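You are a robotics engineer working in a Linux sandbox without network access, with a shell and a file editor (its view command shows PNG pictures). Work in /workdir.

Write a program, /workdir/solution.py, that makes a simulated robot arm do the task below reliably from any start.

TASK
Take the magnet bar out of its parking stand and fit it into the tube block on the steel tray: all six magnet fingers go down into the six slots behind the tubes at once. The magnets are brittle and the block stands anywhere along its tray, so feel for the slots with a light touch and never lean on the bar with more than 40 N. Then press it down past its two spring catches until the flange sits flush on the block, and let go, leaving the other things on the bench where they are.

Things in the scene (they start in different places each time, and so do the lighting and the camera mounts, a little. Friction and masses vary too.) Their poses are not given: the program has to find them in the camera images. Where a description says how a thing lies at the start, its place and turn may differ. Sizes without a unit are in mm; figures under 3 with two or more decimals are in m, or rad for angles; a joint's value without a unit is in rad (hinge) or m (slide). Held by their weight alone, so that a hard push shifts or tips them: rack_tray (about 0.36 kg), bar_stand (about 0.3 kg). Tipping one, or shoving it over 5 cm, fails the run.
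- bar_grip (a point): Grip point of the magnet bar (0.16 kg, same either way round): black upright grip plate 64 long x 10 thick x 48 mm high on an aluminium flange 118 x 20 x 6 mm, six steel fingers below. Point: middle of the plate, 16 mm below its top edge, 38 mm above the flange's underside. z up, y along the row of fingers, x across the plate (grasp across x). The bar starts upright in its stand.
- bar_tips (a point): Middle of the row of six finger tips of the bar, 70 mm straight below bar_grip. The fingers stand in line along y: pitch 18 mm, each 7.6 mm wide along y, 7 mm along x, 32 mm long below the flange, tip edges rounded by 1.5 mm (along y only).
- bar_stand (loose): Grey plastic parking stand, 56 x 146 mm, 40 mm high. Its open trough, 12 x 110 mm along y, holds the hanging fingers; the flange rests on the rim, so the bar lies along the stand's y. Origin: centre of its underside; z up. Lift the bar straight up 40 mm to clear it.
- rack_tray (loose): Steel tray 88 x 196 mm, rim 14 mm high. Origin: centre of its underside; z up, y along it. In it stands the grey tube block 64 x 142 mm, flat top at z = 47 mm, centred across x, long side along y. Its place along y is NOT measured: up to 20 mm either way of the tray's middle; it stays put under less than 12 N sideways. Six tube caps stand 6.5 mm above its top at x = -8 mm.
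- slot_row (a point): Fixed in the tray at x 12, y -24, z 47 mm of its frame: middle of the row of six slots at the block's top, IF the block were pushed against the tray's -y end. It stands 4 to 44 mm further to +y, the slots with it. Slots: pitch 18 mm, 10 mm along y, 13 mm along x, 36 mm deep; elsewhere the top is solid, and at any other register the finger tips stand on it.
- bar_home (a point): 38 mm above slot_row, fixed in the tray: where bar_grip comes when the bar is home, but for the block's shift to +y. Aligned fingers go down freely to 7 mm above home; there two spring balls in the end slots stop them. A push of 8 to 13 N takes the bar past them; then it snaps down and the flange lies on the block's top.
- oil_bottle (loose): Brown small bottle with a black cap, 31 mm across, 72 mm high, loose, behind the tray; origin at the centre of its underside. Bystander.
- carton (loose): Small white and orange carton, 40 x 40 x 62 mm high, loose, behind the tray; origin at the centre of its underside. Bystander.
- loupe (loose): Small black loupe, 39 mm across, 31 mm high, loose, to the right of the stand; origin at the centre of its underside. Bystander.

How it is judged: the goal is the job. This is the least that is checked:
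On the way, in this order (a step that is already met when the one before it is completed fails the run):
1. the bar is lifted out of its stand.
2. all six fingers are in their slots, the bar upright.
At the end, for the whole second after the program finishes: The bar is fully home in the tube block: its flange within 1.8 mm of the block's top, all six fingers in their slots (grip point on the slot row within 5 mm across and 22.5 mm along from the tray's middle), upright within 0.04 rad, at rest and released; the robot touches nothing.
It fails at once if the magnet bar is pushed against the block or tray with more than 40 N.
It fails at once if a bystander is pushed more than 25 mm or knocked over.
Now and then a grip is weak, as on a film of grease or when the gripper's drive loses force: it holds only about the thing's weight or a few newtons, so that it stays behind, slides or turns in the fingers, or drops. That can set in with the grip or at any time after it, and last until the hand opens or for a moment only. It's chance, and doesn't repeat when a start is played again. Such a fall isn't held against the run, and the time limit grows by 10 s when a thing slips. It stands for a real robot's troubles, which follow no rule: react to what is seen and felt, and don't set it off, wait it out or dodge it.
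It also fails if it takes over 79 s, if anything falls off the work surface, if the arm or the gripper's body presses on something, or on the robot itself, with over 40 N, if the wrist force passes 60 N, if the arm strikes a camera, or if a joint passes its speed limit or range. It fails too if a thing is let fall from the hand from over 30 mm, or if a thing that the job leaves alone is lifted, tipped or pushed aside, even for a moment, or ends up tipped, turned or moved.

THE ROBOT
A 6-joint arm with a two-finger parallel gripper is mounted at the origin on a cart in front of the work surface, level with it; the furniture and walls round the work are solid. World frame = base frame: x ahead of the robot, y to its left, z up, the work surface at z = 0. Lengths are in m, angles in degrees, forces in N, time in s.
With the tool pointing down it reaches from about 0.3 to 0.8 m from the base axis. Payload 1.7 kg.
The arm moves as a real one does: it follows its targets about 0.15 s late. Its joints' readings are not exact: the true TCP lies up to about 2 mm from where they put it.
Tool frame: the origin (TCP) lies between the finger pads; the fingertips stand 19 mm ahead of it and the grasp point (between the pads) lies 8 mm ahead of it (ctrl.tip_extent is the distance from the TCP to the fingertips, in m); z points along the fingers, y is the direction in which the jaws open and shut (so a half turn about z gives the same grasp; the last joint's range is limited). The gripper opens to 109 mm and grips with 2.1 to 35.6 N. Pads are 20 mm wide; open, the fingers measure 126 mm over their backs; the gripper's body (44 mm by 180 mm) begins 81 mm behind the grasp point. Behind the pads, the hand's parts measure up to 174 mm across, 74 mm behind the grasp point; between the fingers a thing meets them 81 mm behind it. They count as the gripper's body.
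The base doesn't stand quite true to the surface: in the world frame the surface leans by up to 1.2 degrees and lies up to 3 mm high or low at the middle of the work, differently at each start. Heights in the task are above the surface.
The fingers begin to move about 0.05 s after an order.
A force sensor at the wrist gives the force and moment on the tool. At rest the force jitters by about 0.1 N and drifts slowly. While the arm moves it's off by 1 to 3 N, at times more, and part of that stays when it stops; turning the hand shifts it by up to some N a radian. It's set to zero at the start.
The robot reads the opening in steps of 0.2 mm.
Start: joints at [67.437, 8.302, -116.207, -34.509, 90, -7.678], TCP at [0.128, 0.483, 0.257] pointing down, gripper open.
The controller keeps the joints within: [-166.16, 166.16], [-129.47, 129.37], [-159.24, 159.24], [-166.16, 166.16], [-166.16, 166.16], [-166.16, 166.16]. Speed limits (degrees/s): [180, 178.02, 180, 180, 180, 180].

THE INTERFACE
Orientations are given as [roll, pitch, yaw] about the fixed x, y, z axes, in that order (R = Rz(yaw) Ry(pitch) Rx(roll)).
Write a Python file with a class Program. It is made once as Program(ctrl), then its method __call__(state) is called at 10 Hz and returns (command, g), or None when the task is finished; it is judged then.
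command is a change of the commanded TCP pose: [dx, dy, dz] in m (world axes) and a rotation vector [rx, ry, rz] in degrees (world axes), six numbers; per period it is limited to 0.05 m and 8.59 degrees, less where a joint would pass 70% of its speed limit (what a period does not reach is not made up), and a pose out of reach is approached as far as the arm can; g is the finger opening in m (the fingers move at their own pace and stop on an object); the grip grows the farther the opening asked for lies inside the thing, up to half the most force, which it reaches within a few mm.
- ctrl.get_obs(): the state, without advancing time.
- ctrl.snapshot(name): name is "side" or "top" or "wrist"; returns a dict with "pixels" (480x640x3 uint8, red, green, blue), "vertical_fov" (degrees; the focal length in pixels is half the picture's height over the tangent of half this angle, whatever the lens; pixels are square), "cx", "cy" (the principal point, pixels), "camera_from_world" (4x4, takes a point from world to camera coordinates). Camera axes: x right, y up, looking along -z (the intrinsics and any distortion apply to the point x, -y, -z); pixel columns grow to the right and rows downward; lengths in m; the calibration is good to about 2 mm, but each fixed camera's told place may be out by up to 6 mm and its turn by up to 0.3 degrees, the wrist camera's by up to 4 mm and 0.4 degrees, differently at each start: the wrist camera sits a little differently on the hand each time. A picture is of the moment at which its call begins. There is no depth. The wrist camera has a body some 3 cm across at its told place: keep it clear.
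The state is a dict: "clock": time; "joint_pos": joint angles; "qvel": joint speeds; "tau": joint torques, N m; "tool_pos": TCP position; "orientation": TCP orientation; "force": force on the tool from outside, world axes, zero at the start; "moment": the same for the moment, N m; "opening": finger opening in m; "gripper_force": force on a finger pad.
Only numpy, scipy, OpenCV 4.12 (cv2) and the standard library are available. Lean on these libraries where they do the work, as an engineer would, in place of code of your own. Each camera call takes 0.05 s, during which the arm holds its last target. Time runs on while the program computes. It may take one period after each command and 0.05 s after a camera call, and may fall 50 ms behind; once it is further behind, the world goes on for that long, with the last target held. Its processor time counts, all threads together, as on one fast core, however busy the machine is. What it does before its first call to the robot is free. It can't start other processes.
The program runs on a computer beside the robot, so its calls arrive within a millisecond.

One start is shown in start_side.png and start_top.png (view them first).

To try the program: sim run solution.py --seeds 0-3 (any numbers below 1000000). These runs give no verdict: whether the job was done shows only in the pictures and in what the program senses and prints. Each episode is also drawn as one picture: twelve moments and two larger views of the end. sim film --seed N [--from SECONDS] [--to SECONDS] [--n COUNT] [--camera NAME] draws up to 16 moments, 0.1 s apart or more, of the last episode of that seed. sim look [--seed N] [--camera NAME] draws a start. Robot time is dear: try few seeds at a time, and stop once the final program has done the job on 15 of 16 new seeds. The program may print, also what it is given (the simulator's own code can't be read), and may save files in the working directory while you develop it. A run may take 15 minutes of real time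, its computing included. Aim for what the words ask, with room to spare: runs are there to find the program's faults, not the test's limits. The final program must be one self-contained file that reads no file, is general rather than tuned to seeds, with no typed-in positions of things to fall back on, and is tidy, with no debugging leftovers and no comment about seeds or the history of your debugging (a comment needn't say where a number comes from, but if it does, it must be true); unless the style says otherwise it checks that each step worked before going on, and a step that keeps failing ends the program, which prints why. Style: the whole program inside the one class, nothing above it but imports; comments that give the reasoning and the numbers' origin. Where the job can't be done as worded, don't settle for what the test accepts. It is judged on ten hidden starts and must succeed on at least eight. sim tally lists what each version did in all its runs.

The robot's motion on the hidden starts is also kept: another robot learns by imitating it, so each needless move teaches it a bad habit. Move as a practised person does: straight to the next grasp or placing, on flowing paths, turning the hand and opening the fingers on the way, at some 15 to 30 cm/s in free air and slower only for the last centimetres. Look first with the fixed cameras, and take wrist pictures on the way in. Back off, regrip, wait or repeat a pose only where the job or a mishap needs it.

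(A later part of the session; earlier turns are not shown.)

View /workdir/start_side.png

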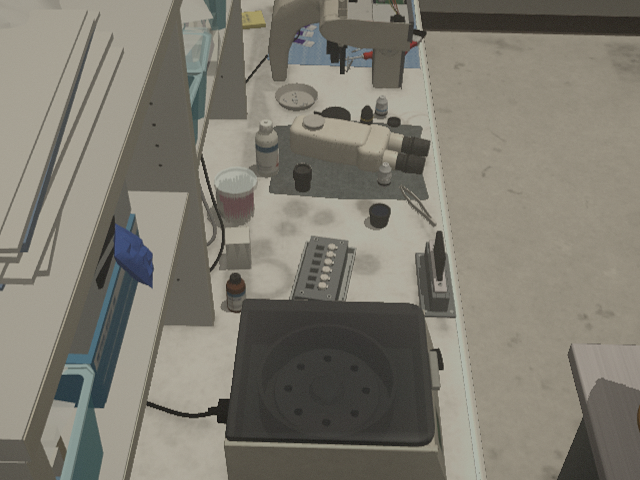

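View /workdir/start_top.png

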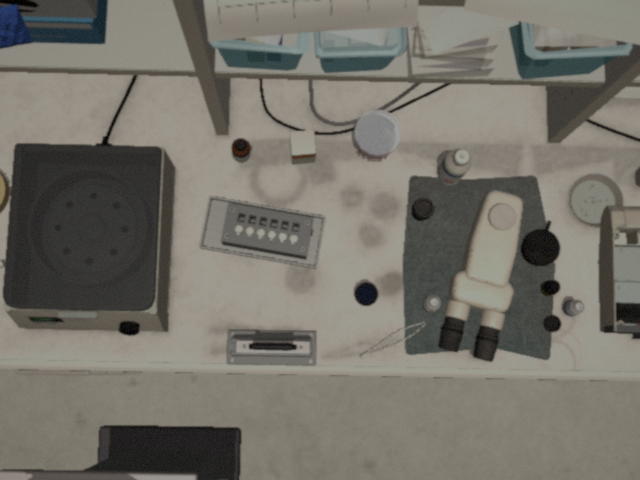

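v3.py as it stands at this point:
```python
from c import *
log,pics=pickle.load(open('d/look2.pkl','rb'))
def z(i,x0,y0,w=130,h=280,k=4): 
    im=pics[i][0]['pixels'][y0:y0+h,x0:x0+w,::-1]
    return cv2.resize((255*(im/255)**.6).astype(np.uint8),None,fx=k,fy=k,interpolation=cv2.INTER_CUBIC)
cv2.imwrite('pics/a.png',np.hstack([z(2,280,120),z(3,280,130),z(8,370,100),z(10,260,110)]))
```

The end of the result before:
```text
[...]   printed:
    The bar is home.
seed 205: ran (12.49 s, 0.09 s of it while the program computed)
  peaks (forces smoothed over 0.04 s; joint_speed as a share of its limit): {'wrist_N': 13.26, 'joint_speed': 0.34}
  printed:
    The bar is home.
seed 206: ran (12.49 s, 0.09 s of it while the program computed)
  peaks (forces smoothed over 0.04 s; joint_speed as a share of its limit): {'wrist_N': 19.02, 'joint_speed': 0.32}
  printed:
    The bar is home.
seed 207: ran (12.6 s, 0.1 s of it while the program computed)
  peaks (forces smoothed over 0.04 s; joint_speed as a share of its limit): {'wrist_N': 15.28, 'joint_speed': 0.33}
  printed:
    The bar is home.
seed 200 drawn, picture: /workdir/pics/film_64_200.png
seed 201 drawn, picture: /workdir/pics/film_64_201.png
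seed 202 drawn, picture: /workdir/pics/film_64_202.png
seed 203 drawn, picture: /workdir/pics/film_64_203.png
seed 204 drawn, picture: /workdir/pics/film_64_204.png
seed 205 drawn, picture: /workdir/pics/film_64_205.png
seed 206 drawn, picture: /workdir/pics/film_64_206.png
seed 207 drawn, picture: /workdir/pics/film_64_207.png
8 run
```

```bash
cd /workdir; sim run solution.py --seeds 208-215 | tee f2.txt | grep -v -E 'printed|drawn'; python3 - <<'E'
import cv2,numpy as np,re
fs=re.findall(r'picture: (\S+)',open('f1.txt').read()+open('f2.txt').read())
o=[cv2.resize(cv2.imread(f)[700:1080,120:520],None,fx=1.2,fy=1.2) for f in fs]
cv2.imwrite('pics/a.png',np.vstack([np.hstack(o[i:i+4]) for i in range(0,16,4)]))
E
sim tally | tail -8
```

View /workdir/pics/a.png

```text
seed 208: ran (12.57 s, 0.32 s of it while the program computed)
  peaks (forces smoothed over 0.04 s; joint_speed as a share of its limit): {'wrist_N': 12.6, 'joint_speed': 0.32}
    The bar is home.
seed 209: ran (12.73 s, 0.08 s of it while the program computed)
  peaks (forces smoothed over 0.04 s; joint_speed as a share of its limit): {'wrist_N': 14.54, 'joint_speed': 0.33}
    The bar is home.
seed 210: ran (16.89 s, 0.09 s of it while the program computed)
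  peaks (forces smoothed over 0.04 s; joint_speed as a share of its limit): {'wrist_N': 18.03, 'joint_speed': 0.33}
    The bar slipped or is not home: taking it again.
    The bar slipped or is not home: taking it again.
    The bar is home.
seed 211: ran (12.49 s, 0.09 s of it while the program computed)
  peaks (forces smoothed over 0.04 s; joint_speed as a share of its limit): {'wrist_N': 9.71, 'joint_speed': 0.33}
    The bar is home.
seed 212: ran (12.39 s, 0.09 s of it while the program computed)
  peaks (forces smoothed over 0.04 s; joint_speed as a share of its limit): {'wrist_N': 9.79, 'joint_speed': 0.31}
    The bar is home.
seed 213: ran (12.49 s, 0.09 s of it while the program computed)
  peaks (forces smoothed over 0.04 s; joint_speed as a share of its limit): {'wrist_N': 14.4, 'joint_speed': 0.3}
    The bar is home.
seed 214: ran (12.53 s, 0.13 s of it while the program computed)
  peaks (forces smoothed over 0.04 s; joint_speed as a share of its limit): {'wrist_N': 13.6, 'joint_speed': 0.34}
    The bar is home.
seed 215: ran (12.49 s, 0.09 s of it while the program computed)
  peaks (forces smoothed over 0.04 s; joint_speed as a share of its limit): {'wrist_N': 11.25, 'joint_speed': 0.33}
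    The bar is home.
8 run
version 20, b.py: 1 runs, on seeds 27; peak wrist force 9 N, highest fall 0 mm, largest shift of a thing to be left alone 0 mm
version 21, b.py: 1 runs, on seeds 27; peak wrist force 11 N, highest fall 0 mm, largest shift of a thing to be left alone 0 mm
version 22, a.py: 1 runs, on seeds 28; peak wrist force 10 N, highest fall 29 mm, largest shift of a thing to be left alone 3 mm
version 23, c1.py: 1 runs, on seeds 29; peak wrist force 15 N, highest fall 0 mm, largest shift of a thing to be left alone 1 mm
version 24, c2.py: 1 runs, on seeds 30; peak wrist force 6 N, highest fall 0 mm, largest shift of a thing to be left alone 0 mm
version 25, c1.py: 1 runs, on seeds 31; peak wrist force 3 N, highest fall 32 mm, largest shift of a thing to be left alone 2 mm
version 26, c2.py: 1 runs, on seeds 32; peak wrist force 25 N, highest fall 0 mm, largest shift of a thing to be left alone 0 mm
version 27, solution.py as it stands: 16 runs, on seeds 200-215; peak wrist force 19 N, highest fall 0 mm, largest shift of a thing to be left alone 5 mm
```

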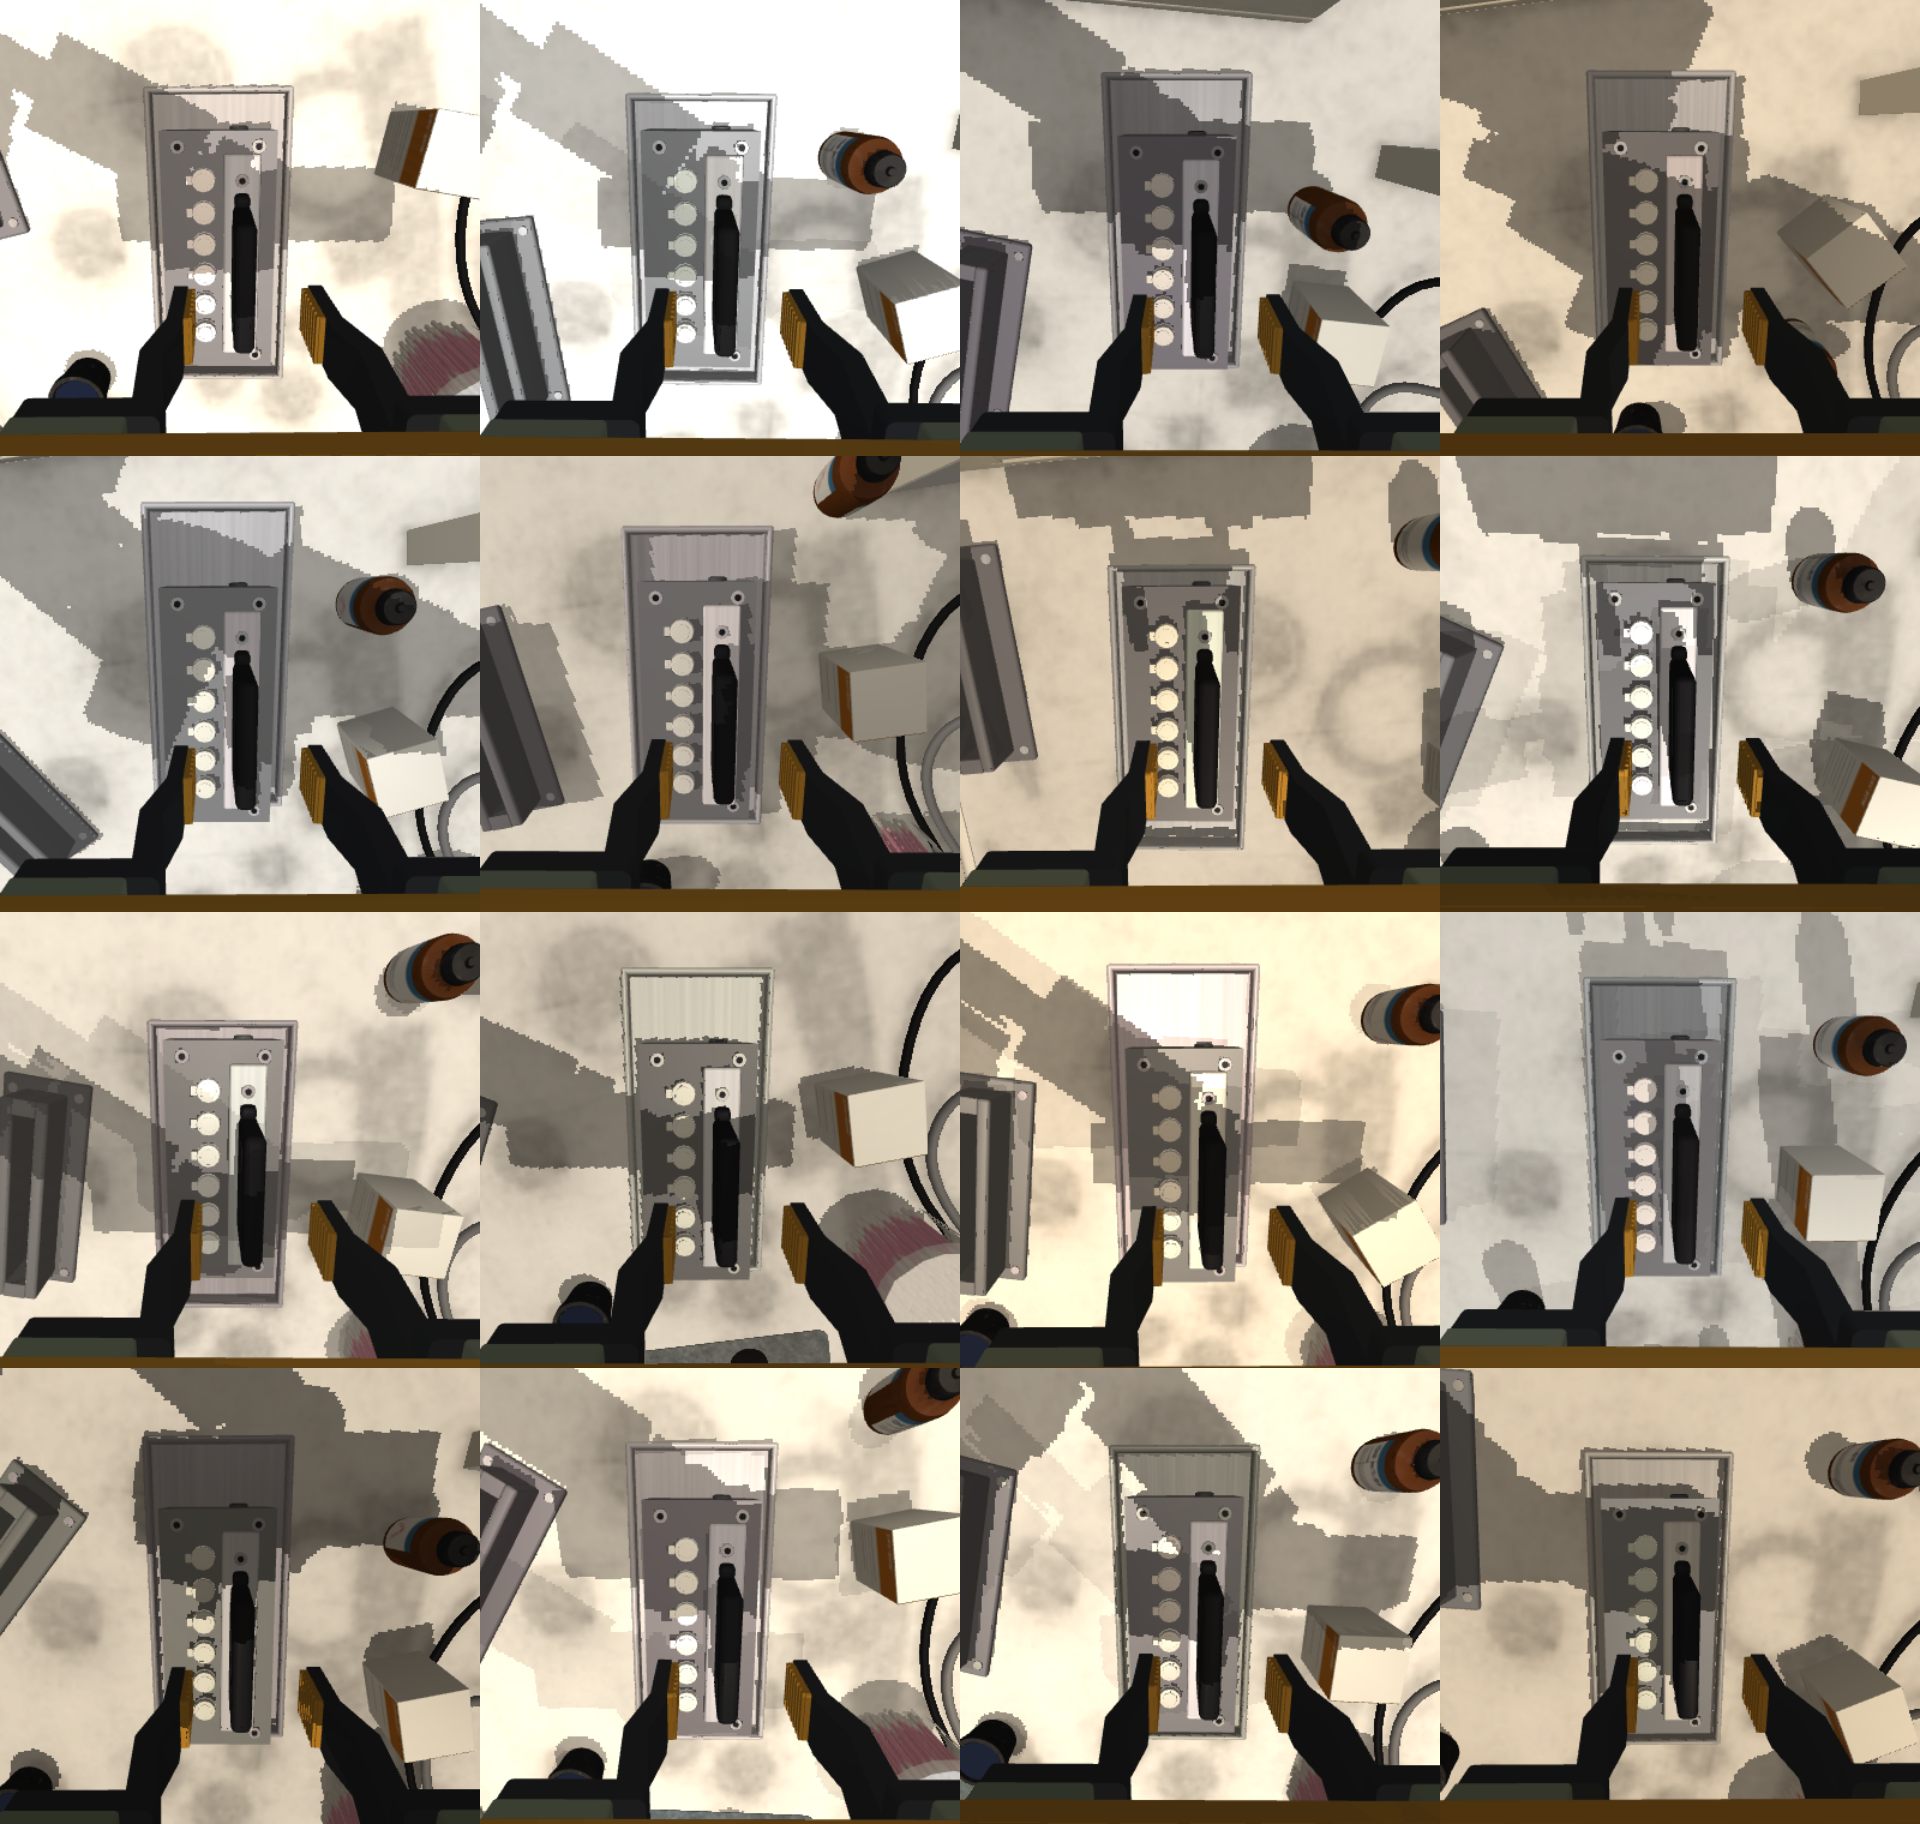

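```bash
cd /workdir; sim tally | cut -c1-170; sim film --seed 210 --from 5 --to 16 --n 16 --camera wrist; cat solution.py devtail.py > dev.py; sim run dev.py --seeds 210-210 | cut -c1-110
```

```text
versions 1-15: 43 runs
version 16, a.py: 2 runs, on seeds 23-24; peak wrist force 6 N, highest fall 0 mm, largest shift of a thing to be left alone 0 mm
version 17, b.py: 1 runs, on seeds 25; peak wrist force 12 N, highest fall 0 mm, largest shift of a thing to be left alone 1 mm
version 18, c1.py: 1 runs, on seeds 26; peak wrist force 13 N, highest fall 0 mm, largest shift of a thing to be left alone 0 mm
version 19, a.py: 2 runs, on seeds 23-24; peak wrist force 14 N, highest fall 0 mm, largest shift of a thing to be left alone 0 mm
version 20, b.py: 1 runs, on seeds 27; peak wrist force 9 N, highest fall 0 mm, largest shift of a thing to be left alone 0 mm
version 21, b.py: 1 runs, on seeds 27; peak wrist force 11 N, highest fall 0 mm, largest shift of a thing to be left alone 0 mm
version 22, a.py: 1 runs, on seeds 28; peak wrist force 10 N, highest fall 29 mm, largest shift of a thing to be left alone 3 mm
version 23, c1.py: 1 runs, on seeds 29; peak wrist force 15 N, highest fall 0 mm, largest shift of a thing to be left alone 1 mm
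version 24, c2.py: 1 runs, on seeds 30; peak wrist force 6 N, highest fall 0 mm, largest shift of a thing to be left alone 0 mm
version 25, c1.py: 1 runs, on seeds 31; peak wrist force 3 N, highest fall 32 mm, largest shift of a thing to be left alone 2 mm
version 26, c2.py: 1 runs, on seeds 32; peak wrist force 25 N, highest fall 0 mm, largest shift of a thing to be left alone 0 mm
version 27, solution.py as it stands: 16 runs, on seeds 200-215; peak wrist force 19 N, highest fall 0 mm, largest shift of a thing to be left alone 5 mm
picture: /workdir/pics/part_3_210.png
seed 210: ran (12.49 s, 0.09 s of it while the program computed)
  peaks (forces smoothed over 0.04 s; joint_speed as a share of its limit): {'wrist_N': 14.58, 'joint_speed': 
  printed:
    4.04 v2 bar [ 437.71 -313.09   74.36   -0.39    0.02   -5.04] 0.99
    4.69 v3 bar [ 437.58 -312.26   74.89   -0.64    0.09   -5.19] 0.96
    5.74 v4 held [ 0.2  -0.55 -8.36 -0.81  0.12  0.17] 1.0
    6.19 v5 held [ 0.25 -0.59 -8.63 -0.84  0.18  0.07] 1.0
    6.44 v6 held [ 0.19 -0.43 -8.04 -0.86  0.19  0.12] 1.0
    6.69 v7 held [ 0.19 -0.42 -8.19 -0.89  0.21  0.21] 1.0
    6.69 v7 block [ 578.23 -282.41   45.1    -0.08    0.59    3.66] 1.0
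    6.94 v8 held [ 0.24 -0.5  -8.36 -0.89  0.19  0.21] 1.0
    6.94 v8 block [ 579.15 -282.11   44.99    0.03    0.5     3.68] 1.0
    7.19 v9 held [ 0.29 -0.55 -8.4  -0.86  0.13  0.11] 1.0
    7.19 v9 block [ 579.67 -282.53   44.85   -0.05    0.49    3.53] 1.0
    7.44 v10 held [ 0.25 -0.56 -8.35 -0.85  0.17  0.02] 1.0
    7.44 v10 block [ 579.67 -282.53   44.85   -0.05    0.49    3.53] 0.0
    7.69 v11 held [ 0.21 -0.52 -8.36 -0.87  0.2   0.16] 1.0
    7.69 v11 block [ 577.91 -283.14   44.84   -0.2    -0.      3.29] 1.0
    7.84 v12 held [ 0.2  -0.51 -8.33 -0.86  0.18  0.11] 1.0
    7.84 v12 block [ 578.13 -283.31   45.21   -0.18    0.01    3.33] 1.0
    7.84 v12 feel [0.73 1.63 7.5  0.   0.   0.  ] [-0.15  0.11  0.14]
    7.94 v12 feel [1.82 0.88 7.03 0.   0.   0.  ] [-0.09  0.    0.11]
    8.04 v12 feel [2.61 0.33 6.67 0.   0.   0.  ] [0.06 0.04 0.27]
    8.14 v12 feel [2.03 0.73 4.7  0.   0.   0.  ] [-0.21  0.01  0.2 ]
    8.24 v12 feel [1.33 1.17 2.35 0.   0.   0.  ] [-0.11  0.01 -0.28]
    8.34 v12 feel [0.61 0.79 0.39 0.   0.   0.  ] [0.18 0.49 0.07]
    8.44 v12 feel [ 0.08  0.19 -0.99  0.    0.    0.  ] [ 0.12 -0.13  0.23]
    8.54 v12 feel [-0.2  -0.25 -2.07  0.    0.    0.  ] [0.33 0.16 0.08]
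    8.64 v12 feel [-0.33 -0.49 -3.05  0.    0.    0.  ] [ 0.03 -0.45  0.32]
    8.74 v12 feel [-0.39 -0.51 -4.09  0.    0.    0.  ] [-0.11 -0.04  0.33]
    8.84 v12 feel [-0.41 -0.5  -5.16  0.    0.    0.  ] [-0.27  0.18 -0.11]
    8.99 v13 held [ 0.21 -0.52 -8.33 -0.86  0.2   0.16] 1.0
    8.99 v13 block [ 577.94 -283.24   45.42   -0.2    -0.      3.29] 1.0
    8.99 v13 feel [-0.27 -0.55 -7.52  0.    0.    0.  ] [-0.26  0.31  0.12]
    9.09 v13 feel [-0.31 -0.51 -9.02  0.    0.    0.  ] [ 0.44  0.28 -0.4 ]
    9.19 v13 feel [ -0.05  -0.68 -11.4    0.     0.     0.  ] [ 0.41  0.07 -0.07]
    9.29 v13 feel [ -0.25  -0.53 -15.46   0.     0.     0.  ] [ 0.17  0.57 -0.05]
    9.39 v13 feel [ -0.51  -0.33 -19.67   0.     0.     0.  ] [-0.09  0.5  -0.44]
    9.49 v13 feel [ -0.61  -0.26 -22.61   0.     0.     0.  ] [ 0.15  0.09 -0.65]
    9.59 v13 feel [ -0.37  -0.44 -24.35   0.     0.     0.  ] [-0.12  0.3  -0.38]
    9.69 v13 feel [ -0.23  -0.51 -26.1    0.     0.     0.  ] [0.13 0.57 0.11]
    9.79 v13 feel [  0.48  -0.93 -27.17   0.     0.     0.  ] [-0.92  2.    5.77]
    9.89 v13 feel [  0.77  -1.09 -28.72   0.     0.     0.  ] [0.64 1.55 4.02]
    9.99 v13 feel [ -0.53  -0.29 -32.     0.     0.     0.  ] [ 1.04  0.23 -2.89]
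    10.14 v14 held [ 0.22 -0.57 -8.43 -0.89  0.21  0.18] 1.0
    10.14 v14 feel [  0.14  -1.12 -33.52   0.     0.     0.  ] [-1.41  1.79  7.54]
    10.24 v14 feel [  0.6   -1.38 -33.54   0.     0.     0.  ] [-4.39  4.67 14.64]
    11.19 v15 block [ 578.   -283.27   45.47   -0.29    0.03    3.35] 1.0
    11.19 v15 end [ 0.44  0.15 36.92 -0.66  0.35 -0.2 ] 0
    The bar is home.
    d/r1799214862541367308.pkl
seed 210 drawn, picture: /workdir/pics/film_73_210.png
1 run
```

View /workdir/pics/part_3_210.png

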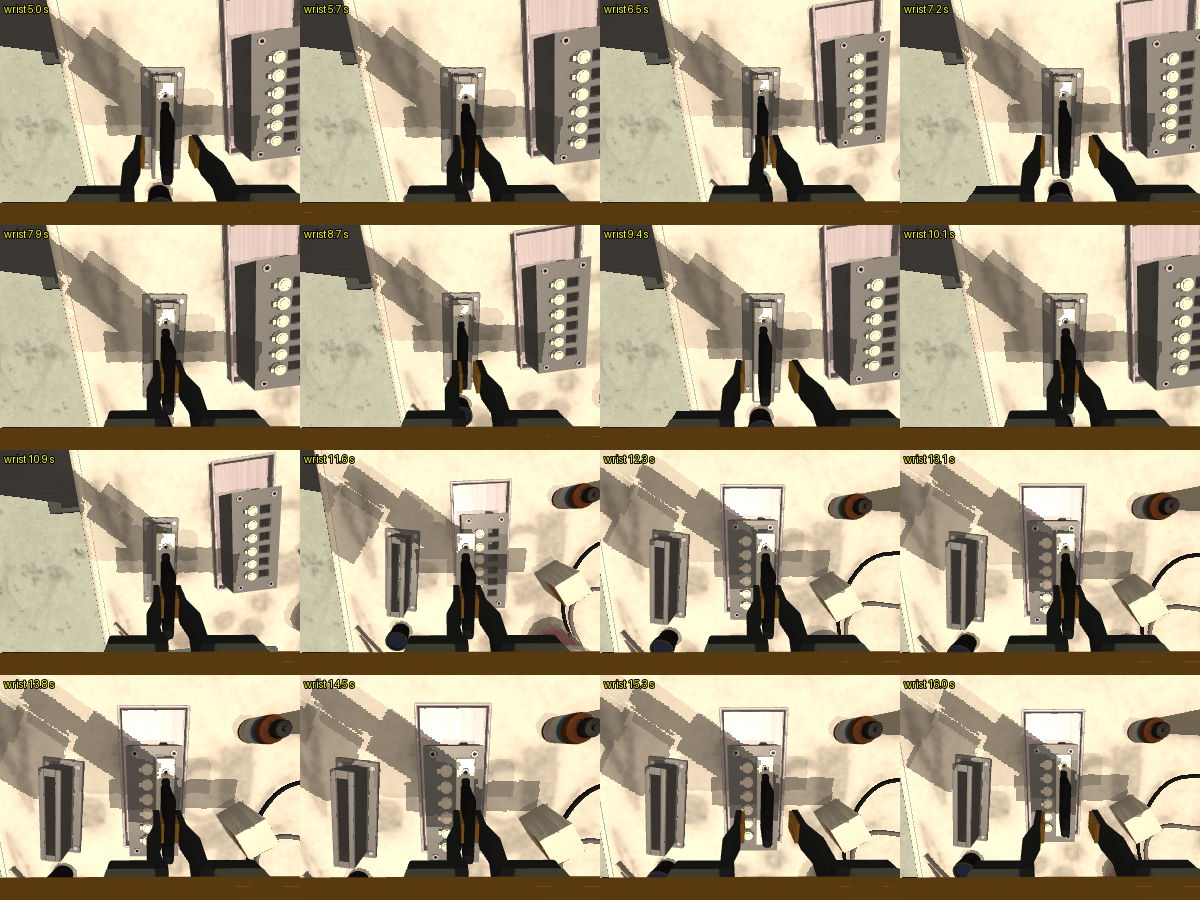

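```bash
cd /workdir; sim tally | tail -1; for s in 200 201 202 203 204 205 206 207 208 209 211 212 213 214 215; do sim film --seed $s --from 0 --to 12.3 --n 2 --camera side; done > fl.txt; python3 - <<'E'
import cv2,numpy as np,re
o=[]
for f in re.findall(r'picture: (\S+)',open('fl.txt').read()):
    im=cv2.imread(f,0);h,w=im.shape;a,b=im[:,:w//2],im[:,w//2:]
    k=w/1200; c=np.dstack([a,a,b])[int(170*k):int(310*k),int(200*k):int(450*k)]
    c=cv2.resize(c,(500,280),interpolation=cv2.INTER_CUBIC);cv2.putText(c,f[-7:-4],(5,20),0,.7,(0,255,0),2);o.append(c)
print(im.shape);o.append(o[0]*0)
cv2.imwrite('pics/a.png',np.vstack([np.hstack(o[i:i+4]) for i in range(0,16,4)]))
E
```

View /workdir/pics/a.png

```text
version 28, dev.py: 1 runs, on seeds 210; peak wrist force 15 N, highest fall 0 mm, largest shift of a thing to be left alone 0 mm
(450, 1200)
```

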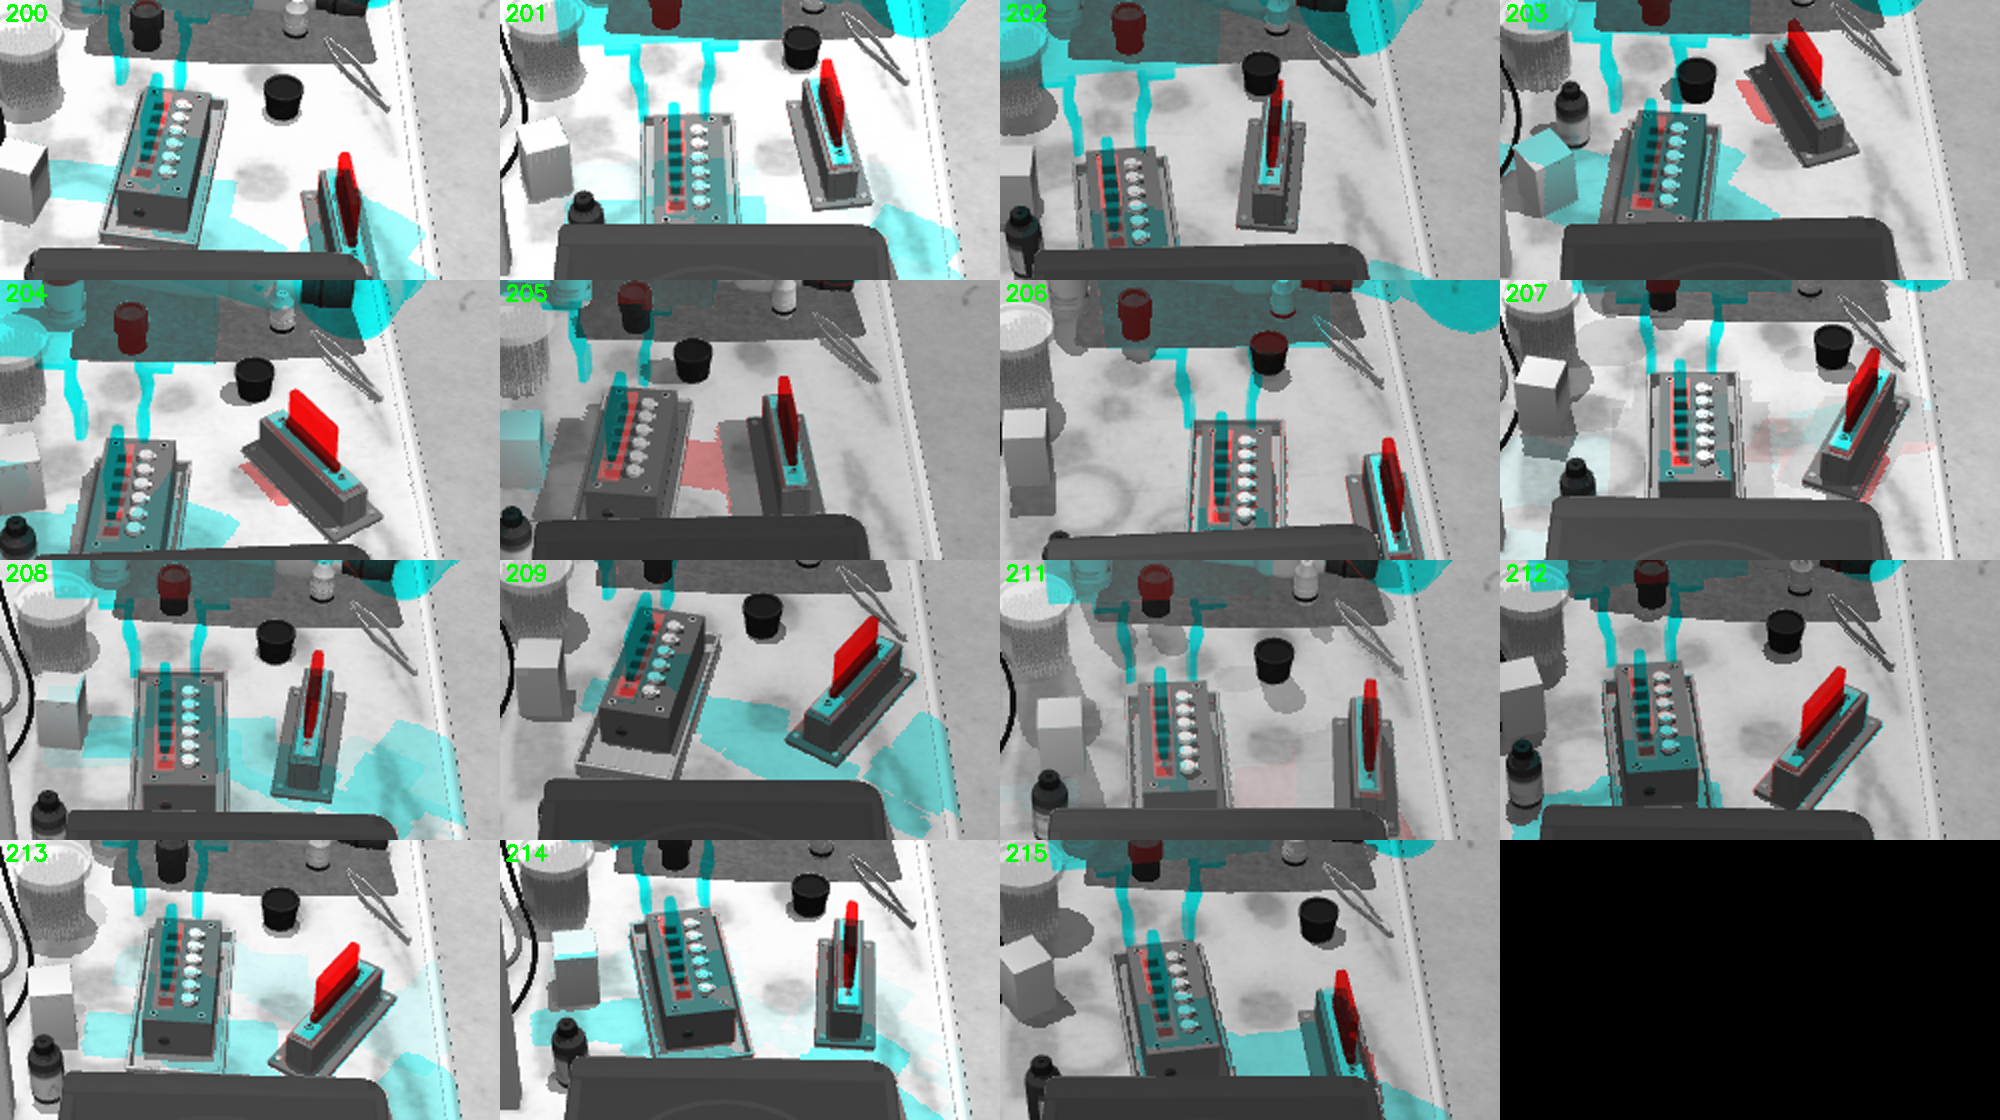

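```bash
cd /workdir; grep -n -i -E 'seed|debug|note\(|pickle|open\(' solution.py; head -8 solution.py; wc -l solution.py; rm -rf d __pycache__ a.py b.py c*.py ba*.py dev*.py dr.py e.py en.py g*.py look.py o*.py pad.py pl.py t.py v*.py *.txt *.sh; ls; sim tally | grep 'as it stands'
```

```text
import cv2
import numpy as np
from scipy.optimize import least_squares
from scipy.spatial.transform import Rotation


class Program:
    """Moves the magnet bar from its stand into the tube block and presses it home.
615 solution.py
pics
solution.py
start_side.png
start_top.png
version 27, solution.py as it stands: 16 runs, on seeds 200-215; peak wrist force 19 N, highest fall 0 mm, largest shift of a thing to be left alone 5 mm
```

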